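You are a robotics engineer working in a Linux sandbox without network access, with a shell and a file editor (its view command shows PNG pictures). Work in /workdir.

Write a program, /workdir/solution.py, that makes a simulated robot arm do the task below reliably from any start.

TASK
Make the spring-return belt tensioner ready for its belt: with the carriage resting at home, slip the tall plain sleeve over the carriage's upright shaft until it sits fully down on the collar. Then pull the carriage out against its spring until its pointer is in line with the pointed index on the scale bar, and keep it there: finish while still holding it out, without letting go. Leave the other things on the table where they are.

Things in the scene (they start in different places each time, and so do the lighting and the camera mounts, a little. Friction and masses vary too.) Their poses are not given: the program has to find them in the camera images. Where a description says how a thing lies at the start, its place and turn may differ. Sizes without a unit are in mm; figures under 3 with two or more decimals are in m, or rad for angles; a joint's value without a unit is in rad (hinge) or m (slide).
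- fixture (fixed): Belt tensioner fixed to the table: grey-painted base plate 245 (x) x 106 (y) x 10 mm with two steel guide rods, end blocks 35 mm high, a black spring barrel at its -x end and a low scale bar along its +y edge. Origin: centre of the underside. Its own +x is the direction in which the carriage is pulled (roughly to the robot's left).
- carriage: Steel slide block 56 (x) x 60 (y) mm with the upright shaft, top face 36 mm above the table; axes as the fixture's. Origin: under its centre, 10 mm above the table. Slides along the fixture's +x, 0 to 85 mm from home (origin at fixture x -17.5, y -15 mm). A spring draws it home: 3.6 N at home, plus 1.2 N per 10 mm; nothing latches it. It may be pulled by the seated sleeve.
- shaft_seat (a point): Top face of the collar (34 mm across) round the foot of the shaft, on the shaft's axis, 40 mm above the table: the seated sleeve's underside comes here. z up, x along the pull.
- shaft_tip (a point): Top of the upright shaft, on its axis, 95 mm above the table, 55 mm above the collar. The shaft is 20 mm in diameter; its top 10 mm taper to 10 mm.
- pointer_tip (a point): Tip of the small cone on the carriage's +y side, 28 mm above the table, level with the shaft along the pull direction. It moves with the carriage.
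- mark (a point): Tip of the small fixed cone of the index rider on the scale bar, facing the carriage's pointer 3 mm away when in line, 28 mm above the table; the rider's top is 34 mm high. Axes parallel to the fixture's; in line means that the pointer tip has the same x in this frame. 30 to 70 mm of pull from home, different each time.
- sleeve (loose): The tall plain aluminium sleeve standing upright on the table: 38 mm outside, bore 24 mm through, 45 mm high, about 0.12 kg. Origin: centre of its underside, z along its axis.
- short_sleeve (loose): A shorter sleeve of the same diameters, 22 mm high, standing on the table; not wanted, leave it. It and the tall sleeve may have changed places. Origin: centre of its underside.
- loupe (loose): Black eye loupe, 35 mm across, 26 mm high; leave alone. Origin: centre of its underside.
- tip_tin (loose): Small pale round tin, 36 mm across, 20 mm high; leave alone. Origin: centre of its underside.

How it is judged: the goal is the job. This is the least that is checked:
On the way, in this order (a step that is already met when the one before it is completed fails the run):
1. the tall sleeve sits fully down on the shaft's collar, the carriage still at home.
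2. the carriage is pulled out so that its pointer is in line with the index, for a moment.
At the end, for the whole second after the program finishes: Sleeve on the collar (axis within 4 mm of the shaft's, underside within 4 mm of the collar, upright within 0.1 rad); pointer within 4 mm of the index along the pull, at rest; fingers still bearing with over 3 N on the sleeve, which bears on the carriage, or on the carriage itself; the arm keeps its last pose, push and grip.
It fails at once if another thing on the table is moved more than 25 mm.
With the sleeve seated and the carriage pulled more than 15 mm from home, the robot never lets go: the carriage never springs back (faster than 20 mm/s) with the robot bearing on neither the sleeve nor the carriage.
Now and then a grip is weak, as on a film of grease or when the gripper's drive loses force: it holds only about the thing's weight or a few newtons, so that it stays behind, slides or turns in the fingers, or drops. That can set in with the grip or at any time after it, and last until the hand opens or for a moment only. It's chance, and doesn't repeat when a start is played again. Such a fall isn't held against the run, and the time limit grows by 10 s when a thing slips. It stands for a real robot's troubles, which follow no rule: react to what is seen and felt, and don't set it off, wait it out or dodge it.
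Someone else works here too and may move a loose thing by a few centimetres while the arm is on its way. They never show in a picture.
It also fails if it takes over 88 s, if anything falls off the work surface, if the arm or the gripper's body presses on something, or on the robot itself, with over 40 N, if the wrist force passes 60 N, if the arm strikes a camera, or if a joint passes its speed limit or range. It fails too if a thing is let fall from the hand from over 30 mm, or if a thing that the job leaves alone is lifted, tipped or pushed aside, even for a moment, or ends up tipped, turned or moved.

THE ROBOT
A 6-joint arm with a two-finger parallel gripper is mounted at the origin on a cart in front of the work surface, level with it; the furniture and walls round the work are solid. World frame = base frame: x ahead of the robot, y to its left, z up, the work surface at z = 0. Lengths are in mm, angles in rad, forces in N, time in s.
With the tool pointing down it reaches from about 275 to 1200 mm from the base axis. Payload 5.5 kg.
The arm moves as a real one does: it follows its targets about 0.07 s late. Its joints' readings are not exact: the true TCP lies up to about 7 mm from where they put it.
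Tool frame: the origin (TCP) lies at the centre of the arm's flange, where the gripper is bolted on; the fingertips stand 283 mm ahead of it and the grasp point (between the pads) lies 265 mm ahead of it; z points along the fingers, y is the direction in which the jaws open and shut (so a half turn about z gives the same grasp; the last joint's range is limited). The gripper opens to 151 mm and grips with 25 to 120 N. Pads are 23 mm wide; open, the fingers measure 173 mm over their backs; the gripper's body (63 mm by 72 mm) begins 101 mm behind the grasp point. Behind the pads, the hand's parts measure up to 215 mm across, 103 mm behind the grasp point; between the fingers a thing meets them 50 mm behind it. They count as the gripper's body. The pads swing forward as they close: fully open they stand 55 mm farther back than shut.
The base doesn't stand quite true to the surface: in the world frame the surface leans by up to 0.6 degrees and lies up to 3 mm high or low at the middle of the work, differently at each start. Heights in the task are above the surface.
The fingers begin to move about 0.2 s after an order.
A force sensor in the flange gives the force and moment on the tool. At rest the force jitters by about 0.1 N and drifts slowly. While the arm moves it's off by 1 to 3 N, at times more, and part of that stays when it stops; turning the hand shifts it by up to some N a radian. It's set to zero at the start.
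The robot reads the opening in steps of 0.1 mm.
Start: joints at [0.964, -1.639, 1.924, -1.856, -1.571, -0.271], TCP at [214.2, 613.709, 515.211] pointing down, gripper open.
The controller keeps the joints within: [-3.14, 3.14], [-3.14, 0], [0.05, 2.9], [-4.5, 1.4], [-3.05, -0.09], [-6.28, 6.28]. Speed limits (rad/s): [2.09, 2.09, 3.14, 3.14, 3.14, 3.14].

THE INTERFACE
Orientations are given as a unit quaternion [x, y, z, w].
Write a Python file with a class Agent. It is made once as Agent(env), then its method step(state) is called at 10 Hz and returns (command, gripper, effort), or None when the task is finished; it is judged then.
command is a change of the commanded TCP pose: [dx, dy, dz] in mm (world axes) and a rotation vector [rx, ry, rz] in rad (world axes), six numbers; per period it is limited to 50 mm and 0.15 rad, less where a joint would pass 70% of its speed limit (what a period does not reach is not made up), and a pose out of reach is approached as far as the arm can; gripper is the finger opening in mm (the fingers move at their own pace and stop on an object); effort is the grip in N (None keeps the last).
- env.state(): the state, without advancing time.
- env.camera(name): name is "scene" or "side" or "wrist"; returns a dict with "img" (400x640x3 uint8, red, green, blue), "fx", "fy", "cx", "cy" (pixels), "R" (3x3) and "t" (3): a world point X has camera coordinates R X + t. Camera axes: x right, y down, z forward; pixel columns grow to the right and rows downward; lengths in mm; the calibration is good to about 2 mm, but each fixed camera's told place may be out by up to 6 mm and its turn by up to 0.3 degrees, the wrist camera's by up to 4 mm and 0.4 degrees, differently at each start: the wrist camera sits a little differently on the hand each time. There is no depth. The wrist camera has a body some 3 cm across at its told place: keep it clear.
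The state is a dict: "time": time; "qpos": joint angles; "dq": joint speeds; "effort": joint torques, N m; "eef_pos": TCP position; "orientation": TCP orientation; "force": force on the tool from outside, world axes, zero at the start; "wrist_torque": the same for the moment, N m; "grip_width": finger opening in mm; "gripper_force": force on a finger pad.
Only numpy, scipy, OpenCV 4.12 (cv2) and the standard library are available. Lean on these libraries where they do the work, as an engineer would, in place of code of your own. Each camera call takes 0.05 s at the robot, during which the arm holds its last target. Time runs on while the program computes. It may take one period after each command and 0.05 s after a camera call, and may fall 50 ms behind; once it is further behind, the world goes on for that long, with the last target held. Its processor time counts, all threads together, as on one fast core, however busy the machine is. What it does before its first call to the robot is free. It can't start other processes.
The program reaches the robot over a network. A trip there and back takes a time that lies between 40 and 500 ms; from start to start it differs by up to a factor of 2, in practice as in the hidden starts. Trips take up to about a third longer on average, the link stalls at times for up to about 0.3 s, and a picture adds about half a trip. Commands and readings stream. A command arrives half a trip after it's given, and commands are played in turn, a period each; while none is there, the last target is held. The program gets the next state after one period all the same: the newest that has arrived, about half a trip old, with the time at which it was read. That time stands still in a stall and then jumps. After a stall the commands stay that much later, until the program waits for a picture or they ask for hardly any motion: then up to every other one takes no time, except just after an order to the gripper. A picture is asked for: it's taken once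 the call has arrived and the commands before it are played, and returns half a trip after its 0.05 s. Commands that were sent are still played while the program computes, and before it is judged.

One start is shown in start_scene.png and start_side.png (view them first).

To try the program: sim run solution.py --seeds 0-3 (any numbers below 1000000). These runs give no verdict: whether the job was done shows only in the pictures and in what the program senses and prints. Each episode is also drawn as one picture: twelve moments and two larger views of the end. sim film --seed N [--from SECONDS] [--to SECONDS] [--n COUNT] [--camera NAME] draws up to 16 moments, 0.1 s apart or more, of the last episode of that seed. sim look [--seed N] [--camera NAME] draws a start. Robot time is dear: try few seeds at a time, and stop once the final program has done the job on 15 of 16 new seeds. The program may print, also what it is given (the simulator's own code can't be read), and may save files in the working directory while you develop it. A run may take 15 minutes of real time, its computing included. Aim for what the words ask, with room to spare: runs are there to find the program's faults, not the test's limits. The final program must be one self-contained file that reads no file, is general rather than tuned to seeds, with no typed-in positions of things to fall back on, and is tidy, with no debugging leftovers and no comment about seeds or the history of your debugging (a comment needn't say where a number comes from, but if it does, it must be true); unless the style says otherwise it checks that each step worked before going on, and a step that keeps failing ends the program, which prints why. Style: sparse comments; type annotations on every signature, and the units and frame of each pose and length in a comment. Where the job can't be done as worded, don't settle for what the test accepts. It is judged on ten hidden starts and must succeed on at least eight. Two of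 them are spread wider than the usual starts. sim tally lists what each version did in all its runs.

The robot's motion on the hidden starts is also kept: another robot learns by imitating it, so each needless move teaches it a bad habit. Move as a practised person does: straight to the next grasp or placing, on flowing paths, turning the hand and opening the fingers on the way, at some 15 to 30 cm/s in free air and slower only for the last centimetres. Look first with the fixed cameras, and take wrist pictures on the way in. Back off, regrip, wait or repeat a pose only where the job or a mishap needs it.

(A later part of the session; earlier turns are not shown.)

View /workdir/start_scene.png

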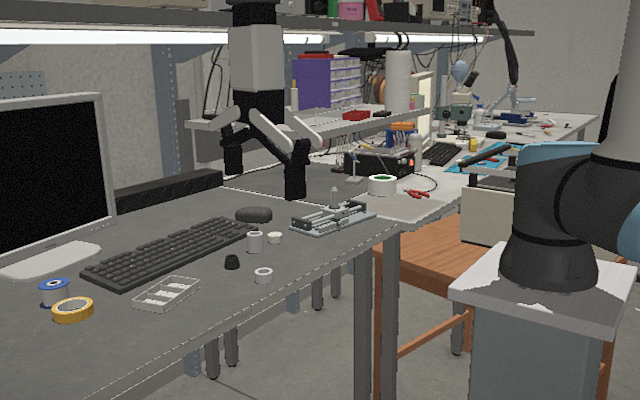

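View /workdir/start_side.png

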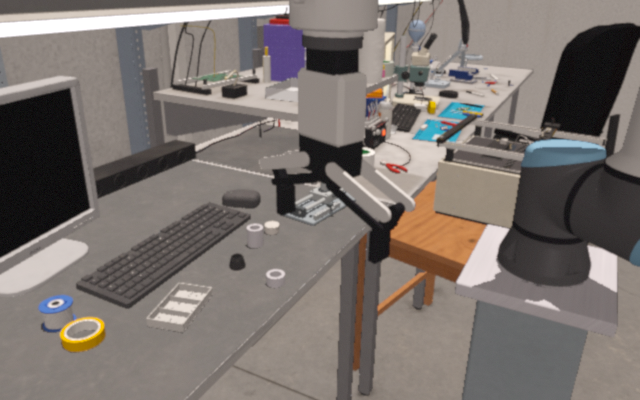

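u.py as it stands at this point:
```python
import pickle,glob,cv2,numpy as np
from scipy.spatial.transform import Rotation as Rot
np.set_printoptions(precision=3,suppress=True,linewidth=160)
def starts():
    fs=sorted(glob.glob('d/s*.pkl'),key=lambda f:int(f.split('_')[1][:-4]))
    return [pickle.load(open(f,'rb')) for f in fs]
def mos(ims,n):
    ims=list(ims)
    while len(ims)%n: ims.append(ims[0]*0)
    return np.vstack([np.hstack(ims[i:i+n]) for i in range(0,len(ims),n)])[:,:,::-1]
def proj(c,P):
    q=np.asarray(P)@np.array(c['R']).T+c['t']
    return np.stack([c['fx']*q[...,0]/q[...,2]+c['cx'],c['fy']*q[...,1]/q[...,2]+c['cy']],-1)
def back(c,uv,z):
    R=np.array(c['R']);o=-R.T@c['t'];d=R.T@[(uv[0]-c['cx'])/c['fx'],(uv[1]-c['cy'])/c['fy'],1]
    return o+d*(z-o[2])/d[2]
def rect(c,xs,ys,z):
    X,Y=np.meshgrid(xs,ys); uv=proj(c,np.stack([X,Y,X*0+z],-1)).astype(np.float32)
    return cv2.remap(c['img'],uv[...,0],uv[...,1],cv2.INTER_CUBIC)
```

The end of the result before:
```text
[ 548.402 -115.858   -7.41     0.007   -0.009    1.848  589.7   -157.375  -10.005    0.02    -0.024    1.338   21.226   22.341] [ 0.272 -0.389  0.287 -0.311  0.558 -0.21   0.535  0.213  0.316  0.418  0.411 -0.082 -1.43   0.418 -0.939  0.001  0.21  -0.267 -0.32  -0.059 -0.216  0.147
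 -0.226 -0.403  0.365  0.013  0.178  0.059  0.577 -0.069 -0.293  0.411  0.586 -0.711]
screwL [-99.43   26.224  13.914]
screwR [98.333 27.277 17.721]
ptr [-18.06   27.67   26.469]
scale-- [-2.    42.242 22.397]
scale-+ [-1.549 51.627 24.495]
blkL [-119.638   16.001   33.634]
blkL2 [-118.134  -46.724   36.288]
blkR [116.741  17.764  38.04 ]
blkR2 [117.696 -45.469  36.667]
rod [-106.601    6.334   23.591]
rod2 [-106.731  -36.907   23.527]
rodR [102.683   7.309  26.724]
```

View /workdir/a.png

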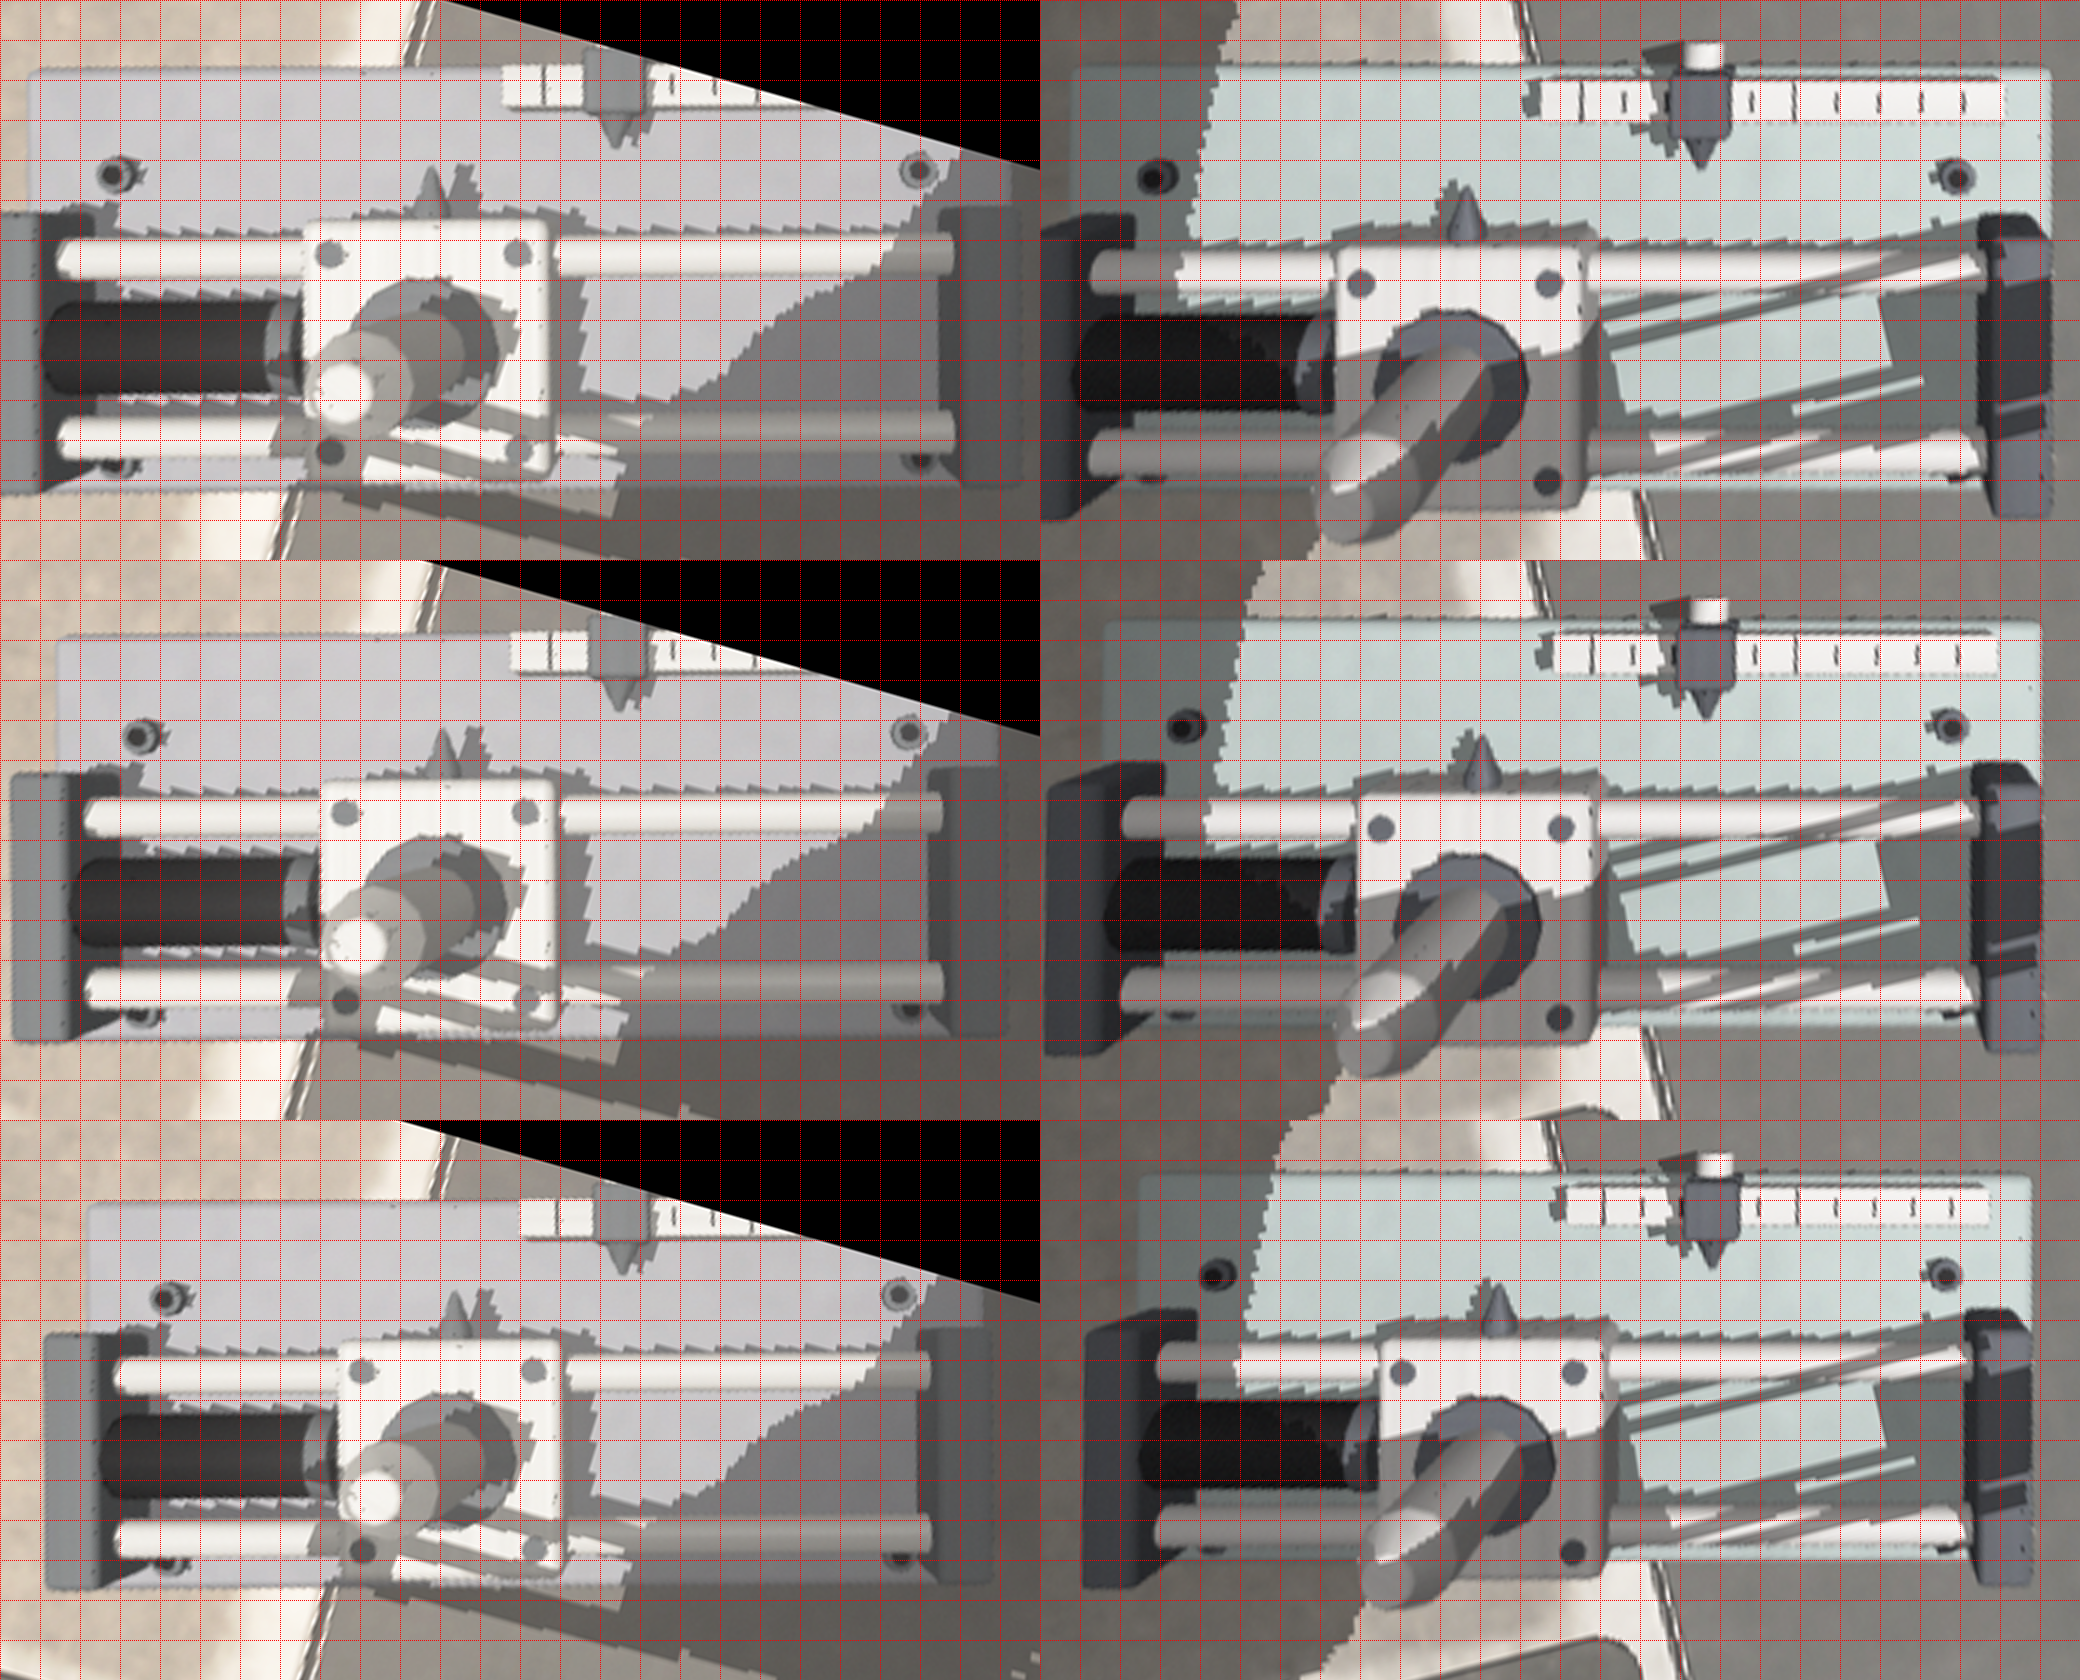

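```bash
cd /workdir; cat > per.py <<'E'
"""Seat the tall sleeve on the tensioner's shaft, pull the carriage to the index and hold it there.

Lengths are in mm, angles in rad, forces in N and times in s. Poses are in the world frame
unless a comment names another.
"""
from __future__ import annotations

from dataclasses import dataclass
from typing import Any, Callable, Generator, Optional, Sequence

import cv2
import numpy as np
from scipy.interpolate import BPoly
from scipy.optimize import least_squares
from scipy.spatial.transform import Rotation

Array = np.ndarray
X, Y, Z = np.eye(3)

# Sleeve frame (origin at the middle of the tall sleeve, z along the bore), mm.
SLEEVE_RADIUS, BORE_RADIUS, SLEEVE_HEIGHT, SHORT_HEIGHT = 19.0, 12.0, 45.0, 22.0
HALF = SLEEVE_HEIGHT / 2

# Fixture frame with the carriage at home, mm. A box is its low and its high corner.
SEAT = np.array([-17.5, -15.0, 40.0])
SHAFT_RADIUS, SHAFT_LENGTH = 10.0, 55.0
PLATE = np.array([[-122.5, -53.0, 0.0], [122.5, 53.0, 9.5]])
END_BLOCKS = np.array([[[-118.5, -47.0, 10.0], [-106.5, 17.0, 34.5]],
                       [[106.5, -47.0, 10.0], [118.5, 17.0, 34.5]]])
SCALE_BAR = np.array([[-2.0, 41.5, 10.0], [110.0, 51.5, 22.0]])
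CARRIAGE = np.array([[-45.5, -45.0, 11.0], [10.5, 15.0, 35.5]])
SHAFT = np.array([[-27.5, -25.0, 36.0], [-7.5, -5.0, 93.0]])
G = dict(rod_y=21.5, rod_z=24., rod_r=5., bar_r=10.5, bar_z=24., sx=21.2, sy=22.5, sr=3.2, px=99., py=26., pz=14., pr=2.5, col=16.8)


@dataclass
class Pose:
    """A frame within its parent: position in mm, and orientation."""
    pos: Array
    rot: Rotation

    def __call__(self, points: Array) -> Array:
        return self.rot.apply(points) + self.pos

    def __mul__(self, child: Pose) -> Pose:
        return Pose(self(child.pos), self.rot * child.rot)

    def inv(self) -> Pose:
        return Pose(-self.rot.inv().apply(self.pos), self.rot.inv())

    @property
    def yaw(self) -> float:
        x, y, _ = self.rot.apply(X)
        return float(np.arctan2(y, x))


def unit(v: Array) -> Array:
    return v / (np.linalg.norm(v, axis=-1, keepdims=True) + 1e-9)


def about_z(yaw: float) -> Rotation:
    return Rotation.from_rotvec(yaw * Z)


# An outline has one row per edge point: position (mm) and tangent in the thing's own frame, and
# a shade, which is 1 if the thing is brighter than what lies round it, -1 if darker, 0 if either.

def line(a: Array, b: Array, shade: int, step: float = 4.0) -> Array:
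    n = max(2, round(np.linalg.norm(b - a) / step))
    share = (np.arange(n)[:, None] + 0.5) / n
    return np.c_[a + share * (b - a), np.tile(unit(b - a), (n, 1)), np.full(n, shade)]


def circle(centre: Array, radius: float, shade: int, n: int) -> Array:
    angle = np.linspace(0, 2 * np.pi, n, endpoint=False)
    radial = np.c_[np.cos(angle), np.sin(angle), np.zeros(n)]
    return np.c_[centre + radius * radial, np.cross(Z, radial), np.full(n, shade)]


def box_top(box: Array, shade: int, step: float = 4.0) -> Array:
    (x0, y0, _), (x1, y1, z) = box
    corners = np.array([[x0, y0, z], [x1, y0, z], [x1, y1, z], [x0, y1, z]])
    return np.vstack([line(corners[i - 1], corners[i], shade, step) for i in range(4)])


def flanks(a: Array, b: Array, radii: tuple[float, float], eye: Array, shade: int,
           step: float = 4.0) -> Array:
    """The two silhouette lines of a cylinder or cone from a to b, seen from eye."""
    side = unit(np.cross(b - a, eye - a))
    return np.vstack([line(a + radii[0] * side, b + radii[1] * side, shade, step),
                      line(b - radii[1] * side, a - radii[0] * side, shade, step)])


def unhidden(outline: Array, eye: Array, boxes: Sequence[Array]) -> Array:
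    """The edge points whose line of sight passes through none of the boxes."""
    points = outline[:, :3]
    sight = unit(eye - points) + 1e-9
    keep = np.ones(len(points), bool)
    for low, high in boxes:
        ends = np.stack([low + 0.5 - points, high - 0.5 - points]) / sight
        keep &= np.maximum(ends.min(0).max(1), 0) > ends.max(0).min(1)
    return outline[keep]


def carriage_outline(eye: Array) -> Array:
    """Carriage at home; eye in the fixture frame, mm."""
    screws = [circle(SEAT + [sx * G['sx'], sy * G['sy'], -4], G['sr'], -1, 10)
              for sx in (-1, 1) for sy in (-1, 1)]
    pointer = flanks(SEAT + [0, 32, -12], SEAT + [0, 42, -12], (G.get('p0',4.2), G.get('p1',1.0)), eye, -1, 1.5)
    parts = [box_top(CARRIAGE, 1), circle(SEAT - Z, G['col'], -1, 28), pointer, *screws]
    return unhidden(np.vstack(parts), eye, [CARRIAGE, SHAFT])


def frame_outline(eye: Array, travel: float) -> Array:
    """The fixture's fixed parts with the carriage travel mm out; eye in the fixture frame, mm."""
    parts = [box_top(PLATE, 0, 6), box_top(SCALE_BAR, 1),
             flanks(np.array([-104, -15, G['bar_z']]), np.array([-57, -15, G['bar_z']]), (G['bar_r'],) * 2, eye, -1)]
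    for side, block in zip((-1, 1), END_BLOCKS):
        rod = np.array([0, -15 + G['rod_y'] * side, G['rod_z']])
        parts += [box_top(block, -1), flanks(rod - 104 * X, rod + 104 * X, (G['rod_r'],) * 2, eye, 1, 6),
                  circle(np.array([G['px'] * side, G['py'], G['pz']]), G['pr'], -1, 10)]
    solids = [*END_BLOCKS, SCALE_BAR, CARRIAGE + travel * X, SHAFT + travel * X]
    return unhidden(np.vstack(parts), eye, solids)


def fixture_outline(eye: Array) -> Array:
    """The whole fixture with the carriage at home; eye in the fixture frame, mm."""
    shaft = flanks(SEAT, SEAT + 45 * Z, (SHAFT_RADIUS, SHAFT_RADIUS), eye, 0)
    return np.vstack([frame_outline(eye, 0), carriage_outline(eye), shaft])


def rim_outline(n: int) -> Array:
    return np.vstack([circle(HALF * Z, SLEEVE_RADIUS, 1, n), circle(HALF * Z, BORE_RADIUS, -1, n)])


def wall_outline(eye: Array, top: float, foot: float) -> Array:
    """A sleeve's wall between two heights, and its foot; all in the sleeve frame, mm."""
    arc = circle(foot * Z, SLEEVE_RADIUS, 0, 48)
    facing = arc[:, :2] @ eye[:2] > SLEEVE_RADIUS ** 2
    return np.vstack([arc[facing], flanks(foot * Z, top * Z, (SLEEVE_RADIUS,) * 2, eye, 0)])


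def sleeve_outline(eye: Array) -> Array:
    return np.vstack([rim_outline(40), wall_outline(eye, HALF, -HALF)])


class View:
    """One picture with its calibration, and the matching of outlines to it."""

    def __init__(self, shot: dict[str, Any]) -> None:
        self.rotation, self.shift = np.asarray(shot["R"], float), np.asarray(shot["t"], float)
        self.intrinsics = np.array([[shot["fx"], 0, shot["cx"]], [0, shot["fy"], shot["cy"]], [0, 0, 1]])
        self.eye = -self.rotation.T @ self.shift  # world, mm
        self.grey = cv2.cvtColor(shot["img"], cv2.COLOR_RGB2GRAY).astype(np.float32)
        self.usable = np.ones_like(self.grey)
        self.slopes: dict[float, Array] = {}

    def homogeneous(self, points: Array) -> Array:
        return (points @ self.rotation.T + self.shift) @ self.intrinsics.T

    def project(self, points: Array) -> Array:
        """Pixels of world points (mm)."""
        q = self.homogeneous(points)
        return q[..., :2] / q[..., 2:]

    def on_plane(self, pixels: Array, height: float) -> Array:
        """World points (mm) at the given height (mm) that lie behind the pixels."""
        rays = np.c_[pixels, np.ones(len(pixels))] @ np.linalg.inv(self.intrinsics).T @ self.rotation
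        return self.eye + rays * ((height - self.eye[2]) / np.minimum(rays[:, 2:], -1e-6))

    def grid(self, low: Array, high: Array, height: float, step: float) -> Array:
        """World points (mm) at one height between two xy corners, step pixels apart."""
        rows, cols = self.grey.shape
        corners = np.array([[x, y, height] for x in (low[0], high[0]) for y in (low[1], high[1])])
        pixels = np.clip(self.project(corners), 0, [cols, rows])
        (u0, v0), (u1, v1) = pixels.min(0), pixels.max(0)
        points = self.on_plane(np.mgrid[u0:u1:step, v0:v1:step].reshape(2, -1).T, height)
        return points[np.all((points[:, :2] > low[:2]) & (points[:, :2] < high[:2]), axis=1)]

    def slope(self, blur: float) -> Array:
        """Gradient of log brightness, which is much the same in light and in shadow."""
        if blur not in self.slopes:
            level = np.log(cv2.GaussianBlur(self.grey, (0, 0), blur) + 30)
            pair = [cv2.Scharr(level, cv2.CV_32F, dx, 1 - dx) * self.usable for dx in (1, 0)]
            self.slopes[blur] = cv2.merge(pair) * np.float32(np.hypot(blur, 0.7) / 32)
        return self.slopes[blur]

    def normals(self, outline: Array, pose: Pose) -> Array:
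        """Inward unit normals of the outline in the picture."""
        points = outline[:, :3]
        along = unit(self.project(pose(points + 0.1 * outline[:, 3:6])) - self.project(pose(points)))
        return np.c_[along[:, 1], -along[:, 0]].astype(np.float32)

    def scores(self, outline: Array, pose: Pose, places: Array, blur: float) -> Array:
        """Match, -1 to 1, of the outline turned as in pose with its origin at each place (mm)."""
        normals = self.normals(outline, pose)
        spread = (pose.rot.apply(outline[:, :3]) @ (self.intrinsics @ self.rotation).T).astype(np.float32)
        signed = outline[:, 6] != 0
        normals[signed] *= outline[signed, 6:].astype(np.float32)
        result = []
        for chunk in np.array_split(self.homogeneous(places).astype(np.float32), len(places) // 500 + 1):
            u, v, w = (chunk[:, i, None] + spread[:, i] for i in range(3))
            slope = cv2.remap(self.slope(blur), u / w, v / w, cv2.INTER_LINEAR)
            du, dv = cv2.split(slope)
            match = (du * normals[:, 0] + dv * normals[:, 1]) / (cv2.magnitude(du, dv) + 0.015)
            result.append(np.where(signed, match, 2 * match * match - 0.4).mean(1))
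        return np.concatenate(result)

    def score(self, outline: Array, pose: Pose, blur: float = 0.8) -> float:
        return float(self.scores(outline, pose, pose.pos[None], blur)[0])

    def nearest_edges(self, outline: Array, pose: Pose, reach: float) -> tuple[Array, Array, Array]:
        """For each outline point: the pixel of the edge by it, its normal, and a weight of 0 to 1."""
        normals, pixels = self.normals(outline, pose), self.project(pose(outline[:, :3]))
        steps = np.arange(-reach - 1, reach + 1.01, 0.125)
        path = (pixels[:, None] + steps[:, None] * normals[:, None]).astype(np.float32)
        level = cv2.remap(cv2.GaussianBlur(self.grey, (0, 0), 0.7), path, None, cv2.INTER_CUBIC)
        rise, steps = level[:, 12:] - level[:, :-12], steps[6:-6]
        rise = np.where(outline[:, 6:] == 0, np.abs(rise), rise * outline[:, 6:])
        peaks = (rise[:, 1:-1] >= rise[:, :-2]) & (rise[:, 1:-1] >= rise[:, 2:])
        contrast = np.maximum(rise[:, 1:-1], 0) * peaks / (level[:, 7:-7] + 30)
        strength = contrast ** 2 / (contrast ** 2 + 0.06 ** 2)
        best = np.argmax(strength * np.exp(-(steps[1:-1] / reach) ** 2), axis=1)
        usable = cv2.remap(self.usable, path, None, cv2.INTER_NEAREST).min(1)
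        return pixels + steps[best + 1, None] * normals, normals, strength[np.arange(len(best)), best] * usable

    def fit(self, model: Callable[[Array], Array], start: Pose, slack: Sequence[float],
            reaches: Sequence[float] = (5, 3, 2, 1.5)) -> Pose:
        """Refine a pose. slack: the start's likely error along (mm) and about (rad) its own axes."""
        def moved(change: Array) -> Pose:
            return start * Pose(change[:3] * slack[:3], Rotation.from_rotvec(change[3:] * slack[3:]))

        def misfit(change: Array) -> Array:
            return ((self.project(moved(change)(outline[:, :3])) - found) * normals).sum(1)

        change = np.zeros(6)
        for reach in reaches:
            outline = model(moved(change).inv()(self.eye))
            found, normals, weights = self.nearest_edges(outline, moved(change), reach)
            for _ in range(2):
                trust = np.sqrt(weights / (1 + (misfit(change) * 3 / reach) ** 2))
                change = least_squares(lambda c: np.r_[misfit(c) * trust * 1.5 / reach, c], change,
                                       max_nfev=3, x_scale=10).x
        return moved(change)


def peaks_of(places: Array, scores: Array, count: int, apart: float) -> list[tuple[float, Array]]:
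    """The best places, at least apart mm from one another, with their scores."""
    found = []
    while len(found) < count and len(scores):
        best = np.argmax(scores)
        found.append((float(scores[best]), places[best]))
        away = np.linalg.norm(places - places[best], axis=1) > apart
        places, scores = places[away], scores[away]
    return found


def sweep(view: View, model: Callable[[Array], Array], places: Array, turns: Sequence[Rotation],
          blur: float, thin: int) -> tuple[float, Pose]:
    """Best score and pose among the places (mm) and turns, trying every thin-th edge point."""
    best = []
    for turn in turns:
        middle = Pose(places.mean(0), turn)
        scores = view.scores(model(middle.inv()(view.eye))[::thin], middle, places, blur)
        best.append((float(scores.max()), Pose(places[np.argmax(scores)], turn)))
    return max(best, key=lambda item: item[0])
E
cat > t1.py <<'E'
from u import *
from per import *
import time
cv2.setNumThreads(1)
def draw(c,items,box=None,k=3):
    im=cv2.resize(c['img'],None,fx=k,fy=k,interpolation=cv2.INTER_CUBIC)
    for o,p in items:
        for q,s in zip(proj(c,p(o[:,:3])),o[:,6]): cv2.circle(im,tuple(int(round(a)) for a in (q+.5)*k-.5),1,{1:(255,0,0),0:(0,255,0),-1:(0,128,255)}[int(s)],-1)
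    if box: im=im[box[1]*k:box[3]*k,box[0]*k:box[2]*k]
    return im
def coarse(v):
    g=v.grid(np.array([400,-400]),np.array([750,250]),0,2)
    s,p=sweep(v,fixture_outline,g,[about_z(np.pi/2+a) for a in np.arange(-.8,.81,.1)],1.3,4)
    g2=v.grid(p.pos-30,p.pos+30,0,1)
    s2,p2=sweep(v,fixture_outline,g2,[about_z(p.yaw+a) for a in np.arange(-.2,.21,.04)],.8,2)
    return s,p,s2,p2,len(g)
if __name__=='__main__':
  ims=[]
  for d in starts():
    t=time.time();v=View(d['scene']); s,p,s2,p2,n=coarse(v); t1=time.time()
    items=[(fixture_outline(p2.inv()(v.eye))[::2],p2)]
    print(f'{s:.2f} {s2:.2f}',p.pos,p2.pos,round(p.yaw,2),round(p2.yaw,2),n,round(t1-t,2))
    for nm in ('scene','side'):
      v=View(d[nm]);t1=time.time()
      g=v.grid(np.array([400,-100]),np.array([750,520]),HALF,1)
      sc=v.scores(rim_outline(12),Pose(g.mean(0),about_z(0)),g,.7)
      for s,q in peaks_of(g,sc,4,35):
        P=Pose(q,about_z(0));e=v.eye-q
        a=v.score(wall_outline(e,-2,-HALF),P);b=v.score(wall_outline(e,HALF-SHORT_HEIGHT+1,HALF-SHORT_HEIGHT),P)
        print('    ',nm,f'{s:.2f} {a:.2f} {b:.2f}',q,round(time.time()-t1,2)) if s>.3 else 0
        if s>.4 and nm=='scene' and a>b: items.append((sleeve_outline(e)[::3],P))
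    ims.append(draw(d['scene'],items,(170,150,420,320),2))
  cv2.imwrite('a.png',mos(ims,4))
E
OMP_NUM_THREADS=1 python3 t1.py
```

View /workdir/a.png

```text
0.42 0.40 [480.06  -59.752   0.   ] [479.634 -60.257  -0.   ] 1.27 1.23 2568 0.13
     scene 0.71 0.81 0.05 [559.552 278.315  22.5  ] 0.02
     scene 0.64 -0.34 0.45 [467.535 275.838  22.5  ] 0.02
     scene 0.40 0.21 0.14 [721.545 294.808  22.5  ] 0.02
     scene 0.40 0.12 0.11 [712.692 456.072  22.5  ] 0.02
     side 0.73 0.78 0.17 [557.31  296.183  22.5  ] 0.02
     side 0.60 -0.30 0.71 [480.293 285.465  22.5  ] 0.02
     side 0.42 -0.27 -0.29 [434.524  93.628  22.5  ] 0.02
     side 0.37 0.18 0.09 [729.814 306.054  22.5  ] 0.02
0.33 0.45 [534.65 -83.7    0.  ] [536.652 -90.669   0.   ] 1.77 1.85 2533 0.11
     scene 0.69 -0.32 0.39 [491.825 405.914  22.5  ] 0.01
     scene 0.62 0.08 -0.02 [529.497 130.702  22.5  ] 0.01
     scene 0.38 -0.04 1.03 [571.68 288.58  22.5 ] 0.02
     scene 0.37 -0.15 0.36 [660.376 416.669  22.5  ] 0.02
     side 0.77 -0.31 -0.09 [510.066 393.459  22.5  ] 0.01
     side 0.51 0.06 0.02 [535.278 118.224  22.5  ] 0.02
     side 0.36 0.16 -0.04 [736.061 298.396  22.5  ] 0.02
     side 0.35 0.22 -0.02 [724.814 462.407  22.5  ] 0.02
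0.36 0.47 [ 569.184 -128.441    0.   ] [ 566.182 -125.109    0.   ] 1.37 1.29 2566 0.11
     scene 0.58 0.66 0.08 [539.002 338.779  22.5  ] 0.01
     scene 0.44 -0.20 0.37 [663.773 300.101  22.5  ] 0.01
     scene 0.43 0.22 0.13 [704.36  473.391  22.5  ] 0.01
     scene 0.43 0.36 0.10 [677.347 508.854  22.5  ] 0.01
     side 0.54 0.83 0.24 [555.26  335.801  22.5  ] 0.02
     side 0.41 -0.35 0.74 [499.677 253.656  22.5  ] 0.02
     side 0.37 0.18 -0.02 [743.103 303.527  22.5  ] 0.02
     side 0.36 0.34 0.29 [692.608 397.071  22.5  ] 0.02
0.39 0.48 [ 510.486 -166.593   -0.   ] [ 509.475 -161.388    0.   ] 1.57 1.57 2506 0.11
     scene 0.78 -0.34 -0.17 [462.217 203.667  22.5  ] 0.01
     scene 0.74 -0.28 -0.29 [584.409 342.214  22.5  ] 0.01
     scene 0.52 -0.37 -0.34 [478.791 516.607  22.5  ] 0.01
     scene 0.42 -0.30 0.60 [651.292 400.88   22.5  ] 0.02
     side 0.83 -0.29 -0.28 [585.18 335.58  22.5 ] 0.02
     side 0.72 -0.36 -0.17 [475.52 192.96  22.5 ] 0.02
     side 0.43 -0.28 -0.23 [495.784 508.215  22.5  ] 0.02
     side 0.40 0.18 0.35 [531.4   510.101  22.5  ] 0.02
0.34 0.42 [545.837 -65.35    0.   ] [548.688 -73.538   0.   ] 1.37 1.29 2572 0.11
     scene 0.81 -0.34 0.33 [467.958 428.096  22.5  ] 0.01
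     scene 0.72 0.44 -0.02 [540.726 162.903  22.5  ] 0.01
     scene 0.46 -0.29 0.01 [508.537 510.259  22.5  ] 0.02
     scene 0.43 -0.11 -0.21 [546.759 107.626  22.5  ] 0.02
     side 0.82 -0.21 -0.15 [474.641 432.442  22.5  ] 0.01
     side 0.66 0.33 -0.07 [531.38  175.434  22.5  ] 0.02
     side 0.38 -0.30 0.05 [518.695 508.599  22.5  ] 0.02
     side 0.38 -0.36 -0.23 [485.048  88.817  22.5  ] 0.02
0.41 0.49 [547.495  26.042   0.   ] [548.708  33.86    0.   ] 1.47 1.39 2488 0.11
     scene 0.84 0.49 -0.09 [518.788 376.881  22.5  ] 0.01
     scene 0.82 -0.22 0.46 [434.123 308.211  22.5  ] 0.01
     scene 0.41 0.14 0.63 [672.891 195.908  22.5  ] 0.02
     scene 0.41 -0.15 0.40 [677.287 464.246  22.5  ] 0.02
     side 0.85 0.56 -0.03 [510.616 375.083  22.5  ] 0.02
     side 0.79 -0.24 0.46 [439.17  305.471  22.5  ] 0.02
     side 0.39 0.08 -0.31 [509.712 205.606  22.5  ] 0.02
     side 0.36 0.22 0.04 [707.61  494.139  22.5  ] 0.02
0.38 0.44 [ 552.741 -167.074    0.   ] [ 555.226 -180.957    0.   ] 1.47 1.51 2599 0.11
     scene 0.76 0.84 0.08 [598.838 290.771  22.5  ] 0.01
     scene 0.69 -0.34 0.26 [512.795 249.604  22.5  ] 0.02
     scene 0.43 0.24 0.16 [742.11  294.663  22.5  ] 0.02
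     scene 0.41 0.30 0.17 [735.096 390.999  22.5  ] 0.02
     side 0.77 0.75 0.06 [588.261 292.521  22.5  ] 0.02
     side 0.70 -0.31 0.25 [514.173 247.628  22.5  ] 0.02
     side 0.41 0.29 0.16 [736.515 455.775  22.5  ] 0.02
     side 0.37 0.23 -0.08 [741.615 363.913  22.5  ] 0.02
0.36 0.40 [555.175 -43.907   0.   ] [552.996 -43.093   0.   ] 1.37 1.33 2481 0.11
     scene 0.85 -0.33 0.68 [472.701 376.554  22.5  ] 0.01
     scene 0.82 0.49 -0.17 [562.539 260.113  22.5  ] 0.01
     scene 0.44 -0.29 0.64 [641.063 400.318  22.5  ] 0.01
     scene 0.43 -0.15 0.77 [512.61   67.609  22.5  ] 0.02
     side 0.82 -0.33 0.51 [497.253 368.021  22.5  ] 0.01
     side 0.80 0.30 -0.17 [575.591 256.491  22.5  ] 0.02
     side 0.37 -0.17 0.34 [535.121 513.814  22.5  ] 0.02
     side 0.37 0.04 0.18 [715.365 420.234  22.5  ] 0.02
0.49 0.53 [549.334  12.15    0.   ] [550.408  10.201   0.   ] 1.77 1.73 2493 0.11
     scene 0.68 0.92 -0.03 [614.064 234.152  22.5  ] 0.01
     scene 0.56 -0.10 0.53 [440.139 220.392  22.5  ] 0.01
     scene 0.43 0.00 0.24 [743.255 220.419  22.5  ] 0.01
     scene 0.43 -0.12 0.26 [681.697 401.477  22.5  ] 0.01
     side 0.70 -0.31 0.49 [444.522 212.369  22.5  ] 0.01
     side 0.60 0.84 0.06 [605.533 227.602  22.5  ] 0.02
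     side 0.38 -0.22 1.10 [606.084 348.962  22.5  ] 0.02
     side 0.38 -0.21 0.08 [475.544  75.269  22.5  ] 0.02
0.41 0.46 [ 554.441 -119.846    0.   ] [ 555.238 -123.033    0.   ] 1.77 1.73 2394 0.1
     scene 0.82 0.13 -0.27 [528.962 278.251  22.5  ] 0.01
     scene 0.68 -0.08 0.15 [407.009 271.55   22.5  ] 0.01
     scene 0.42 0.11 0.20 [714.156 260.704  22.5  ] 0.01
     scene 0.41 -0.27 0.96 [572.283 292.842  22.5  ] 0.01
     side 0.81 -0.03 -0.29 [528.087 295.669  22.5  ] 0.02
     side 0.74 -0.28 0.03 [422.121 281.536  22.5  ] 0.02
     side 0.34 0.20 0.01 [744.293 373.744  22.5  ] 0.02
     side 0.34 -0.00 0.51 [662.249 247.283  22.5  ] 0.02
0.37 0.43 [ 474.251 -225.821    0.   ] [ 474.264 -230.538    0.   ] 1.37 1.37 2446 0.1
     scene 0.70 -0.17 0.26 [512.137 394.632  22.5  ] 0.01
     scene 0.60 0.88 0.11 [526.257 195.426  22.5  ] 0.01
     scene 0.37 -0.32 -0.17 [476.543 485.203  22.5  ] 0.01
     scene 0.36 0.05 0.04 [728.189 298.391  22.5  ] 0.02
     side 0.67 -0.23 0.59 [523.666 400.99   22.5  ] 0.01
     side 0.52 0.59 0.05 [521.849 211.064  22.5  ] 0.02
     side 0.33 0.04 -0.20 [726.153 472.145  22.5  ] 0.02
     side 0.33 -0.31 -0.07 [489.151 493.021  22.5  ] 0.02
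0.42 0.40 [ 476.783 -145.784    0.   ] [ 479.28  -151.277    0.   ] 1.27 1.31 2421 0.11
     scene 0.49 -0.08 0.25 [665.528 295.348  22.5  ] 0.01
     scene 0.44 0.26 0.13 [713.366 308.563  22.5  ] 0.01
     scene 0.44 -0.23 0.00 [456.298 406.203  22.5  ] 0.02
     scene 0.42 -0.08 0.27 [658.594 387.4    22.5  ] 0.02
     side 0.47 -0.35 0.46 [491.134 396.398  22.5  ] 0.02
     side 0.44 0.93 0.23 [546.736 262.805  22.5  ] 0.02
     side 0.37 0.09 0.05 [747.376 299.837  22.5  ] 0.02
     side 0.37 -0.29 0.32 [660.256 517.944  22.5  ] 0.02
0.37 0.43 [565.85   -0.901   0.   ] [568.172  -9.382   0.   ] 1.27 1.35 2517 0.11
     scene 0.84 -0.20 -0.21 [614.27  318.306  22.5  ] 0.01
     scene 0.84 -0.37 -0.08 [451.196 368.111  22.5  ] 0.02
     scene 0.48 0.29 0.44 [733.798 291.412  22.5  ] 0.02
     scene 0.42 -0.14 0.42 [673.449 404.517  22.5  ] 0.02
     side 0.84 -0.03 -0.31 [615.008 325.663  22.5  ] 0.02
     side 0.83 -0.37 0.03 [465.93 372.69  22.5 ] 0.02
     side 0.43 0.12 0.14 [746.158 295.79   22.5  ] 0.02
     side 0.39 0.40 0.21 [731.99  464.361  22.5  ] 0.02
0.44 0.46 [508.673 -59.766  -0.   ] [512.183 -67.583   0.   ] 1.47 1.43 2511 0.11
     scene 0.81 0.38 -0.03 [458.049 249.566  22.5  ] 0.01
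     scene 0.80 -0.23 -0.14 [467.709 402.991  22.5  ] 0.01
     scene 0.45 -0.12 -0.03 [430.455 499.768  22.5  ] 0.01
     scene 0.41 -0.11 0.39 [668.714 456.486  22.5  ] 0.01
     side 0.83 -0.18 -0.07 [479.52  403.227  22.5  ] 0.02
     side 0.80 0.50 -0.04 [456.679 252.763  22.5  ] 0.02
     side 0.41 -0.28 0.11 [444.064 498.455  22.5  ] 0.02
     side 0.37 0.48 0.40 [480.297 503.484  22.5  ] 0.02
0.30 0.42 [ 546.601 -244.904    0.   ] [ 542.723 -232.998   -0.   ] 1.77 1.77 2435 0.11
     scene 0.81 -0.32 0.18 [458.072 435.873  22.5  ] 0.01
     scene 0.78 0.54 0.03 [451.663 254.036  22.5  ] 0.01
     scene 0.42 0.11 0.56 [659.006 206.612  22.5  ] 0.01
     scene 0.39 -0.33 0.52 [640.402 430.263  22.5  ] 0.02
     side 0.75 0.69 0.05 [455.762 249.421  22.5  ] 0.01
     side 0.74 -0.29 0.34 [478.972 427.765  22.5  ] 0.02
     side 0.31 0.08 -0.13 [735.086 375.838  22.5  ] 0.02
     side 0.31 0.16 0.03 [729.904 466.262  22.5  ] 0.02
0.42 0.47 [516.295  36.386   0.   ] [516.412  42.437   0.   ] 1.27 1.23 2430 0.11
     scene 0.82 -0.34 0.36 [479.397 384.333  22.5  ] 0.01
     scene 0.61 0.30 -0.15 [607.397 299.756  22.5  ] 0.01
     scene 0.44 -0.23 -0.23 [428.586 116.712  22.5  ] 0.01
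     scene 0.43 0.09 0.47 [708.347 239.644  22.5  ] 0.02
     side 0.83 0.24 -0.22 [613.673 304.071  22.5  ] 0.02
     side 0.82 -0.30 0.29 [502.068 381.942  22.5  ] 0.02
     side 0.38 0.25 0.25 [724.365 464.046  22.5  ] 0.02
     side 0.35 -0.12 -0.18 [492.739 221.911  22.5  ] 0.02
```

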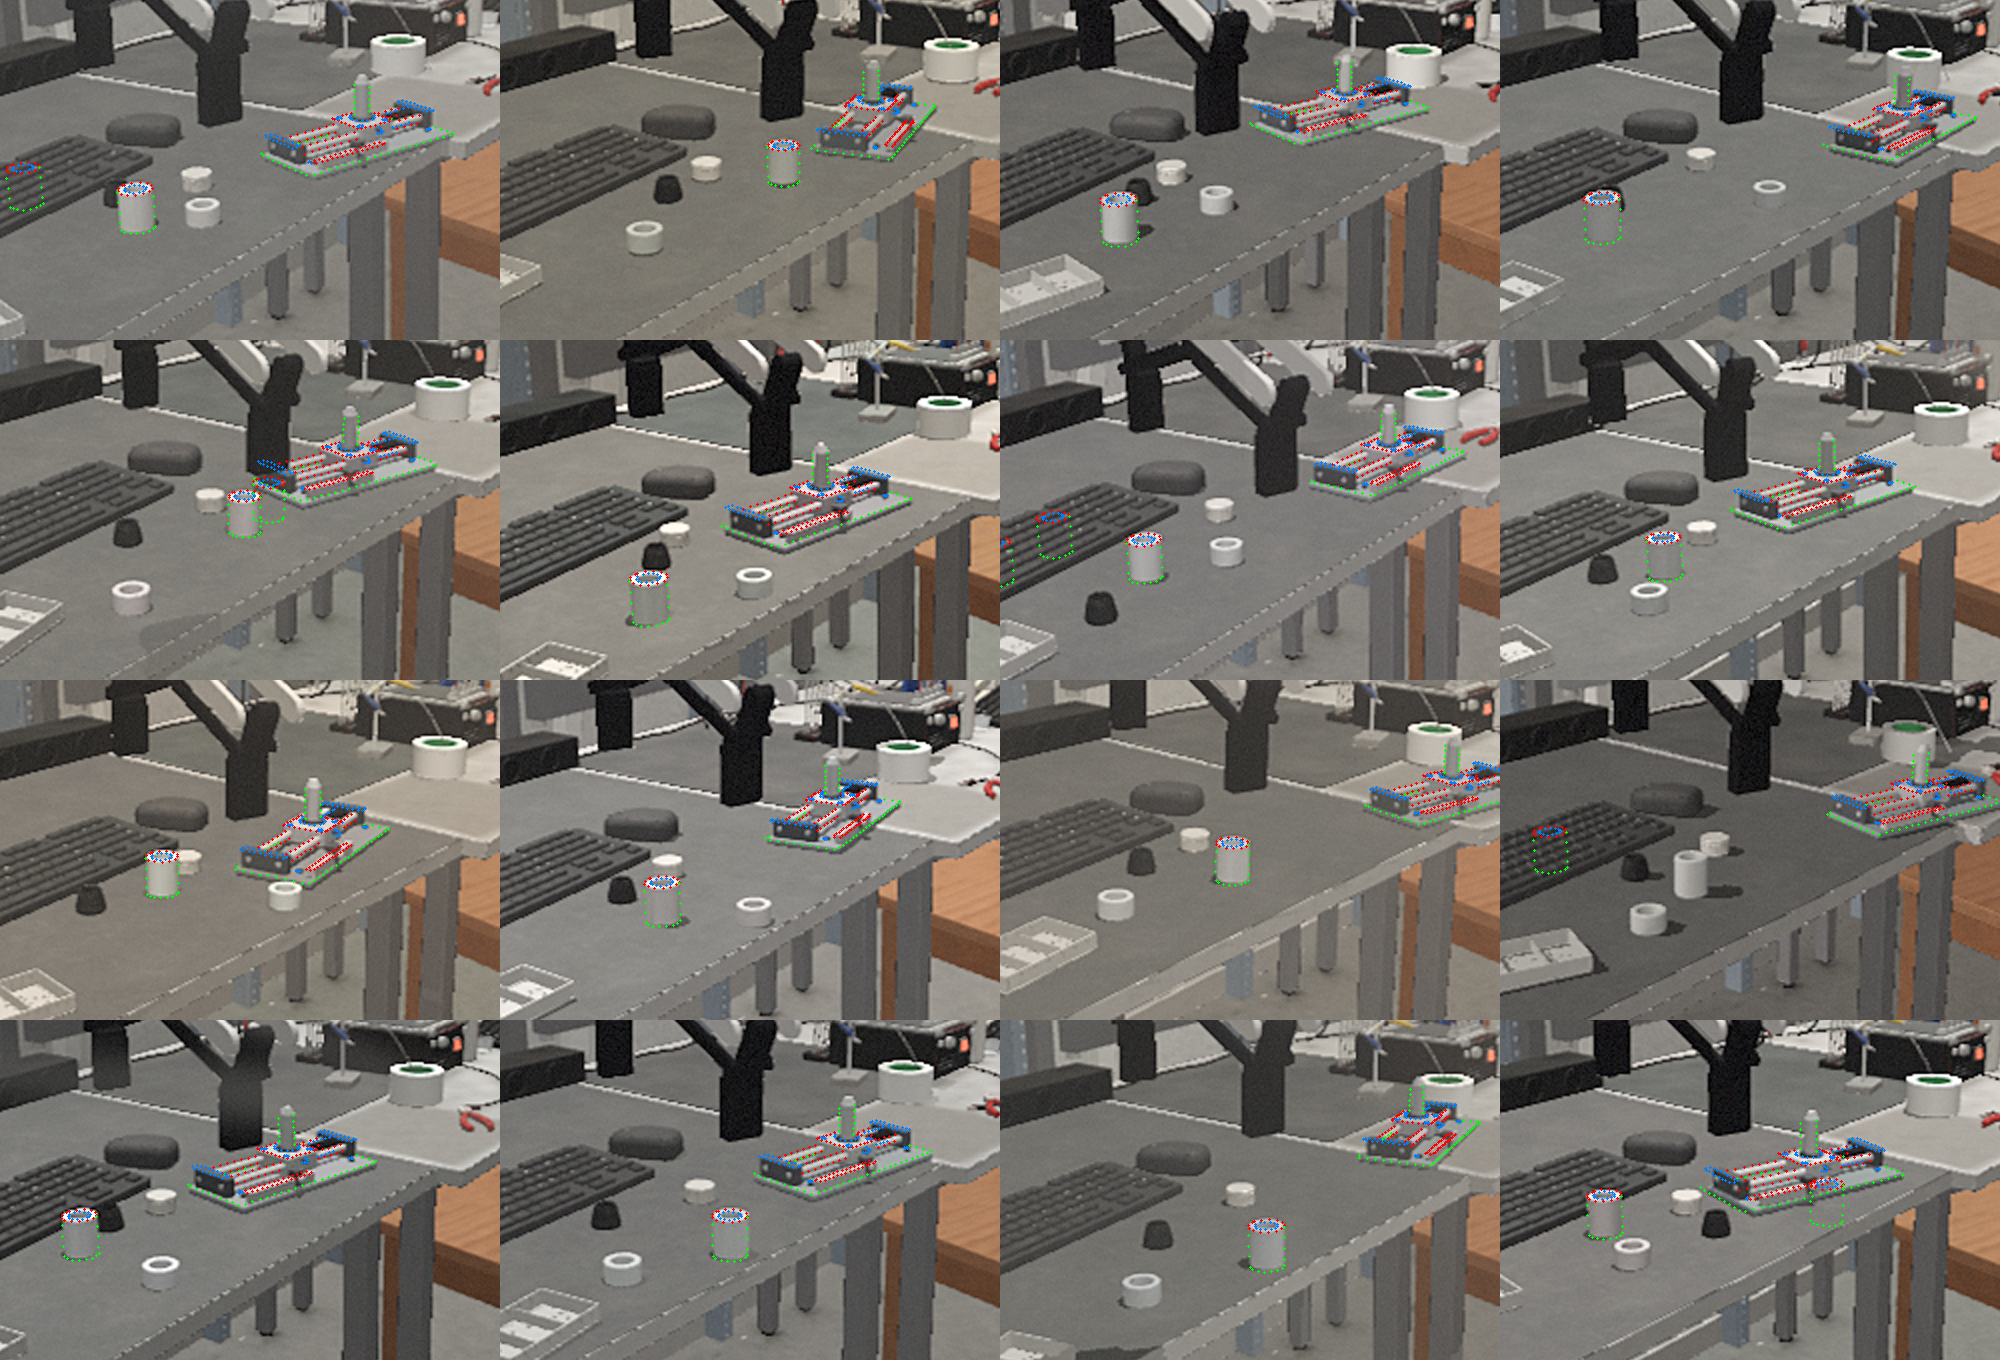

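```bash
cd /workdir; cat > t2.py <<'E'
from t1 import *
import per
W=[pickle.load(open(f,'rb'))[0] for f in sorted(glob.glob('d/w_*'))]
ims=[];fits=[]
for w in W:
    p0=coarse(View(w[0]))[3]; print('scene',p0.pos,p0.yaw)
    for i in (3,4,7,8):
        t=time.time();v=View(w[i]); v.usable[225:]=0
        s,p=sweep(v,fixture_outline,v.grid(p0.pos-45,p0.pos+45,0,3),[about_z(p0.yaw+a) for a in np.arange(-.12,.13,.04)],2,4);t1=time.time()
        p=v.fit(fixture_outline,p,[10,10,10,.01,.01,.1])
        o=fixture_outline(p.inv()(v.eye)); print(f'{s:.2f} {v.score(o,p):.2f}',p(SEAT+55*Z),p.rot.as_euler('xyz'),round(t1-t,3),round(time.time()-t1,3))
        if i in(3,7): ims.append(draw(w[i],[(o,p)],(20,0,480,250),2))
        fits.append((v,p))
cv2.imwrite('a.png',mos(ims,2))
E
OMP_NUM_THREADS=1 python3 t2.py
```

View /workdir/a.png

```text
scene [479.634 -60.257  -0.   ] 1.2307963267948963
0.54 0.63 [504.198 -84.698  90.695] [0.006 0.001 1.296] 0.027 0.032
0.34 0.34 [503.424 -84.345  91.11 ] [ 0.009 -0.001  1.297] 0.026 0.031
0.28 0.30 [503.305 -84.228  91.339] [ 0.01  -0.001  1.296] 0.026 0.03
0.40 0.44 [501.276 -87.459  90.976] [ 0.016 -0.002  1.296] 0.034 0.03
scene [536.652 -90.669   0.   ] 1.8507963267948964
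0.65 0.71 [ 569.404 -128.675   88.409] [ 0.012 -0.002  1.853] 0.025 0.03
0.52 0.58 [ 568.603 -128.574   87.706] [ 0.015 -0.001  1.855] 0.028 0.031
0.42 0.53 [ 568.413 -128.65    88.433] [ 0.014 -0.002  1.855] 0.037 0.032
0.33 0.41 [ 563.054 -127.799   88.278] [ 0.012 -0.002  1.858] 0.036 0.036
scene [ 566.182 -125.109    0.   ] 1.2907963267948963
0.44 0.58 [ 601.07  -179.128   84.907] [ 0.006 -0.015  1.333] 0.025 0.033
0.46 0.58 [ 600.965 -179.135   84.112] [ 0.008 -0.01   1.336] 0.032 0.034
0.46 0.59 [ 600.74  -179.445   85.126] [ 0.008 -0.012  1.335] 0.034 0.033
0.23 0.22 [ 597.717 -185.731   87.711] [0.007 0.001 1.335] 0.034 0.036
```

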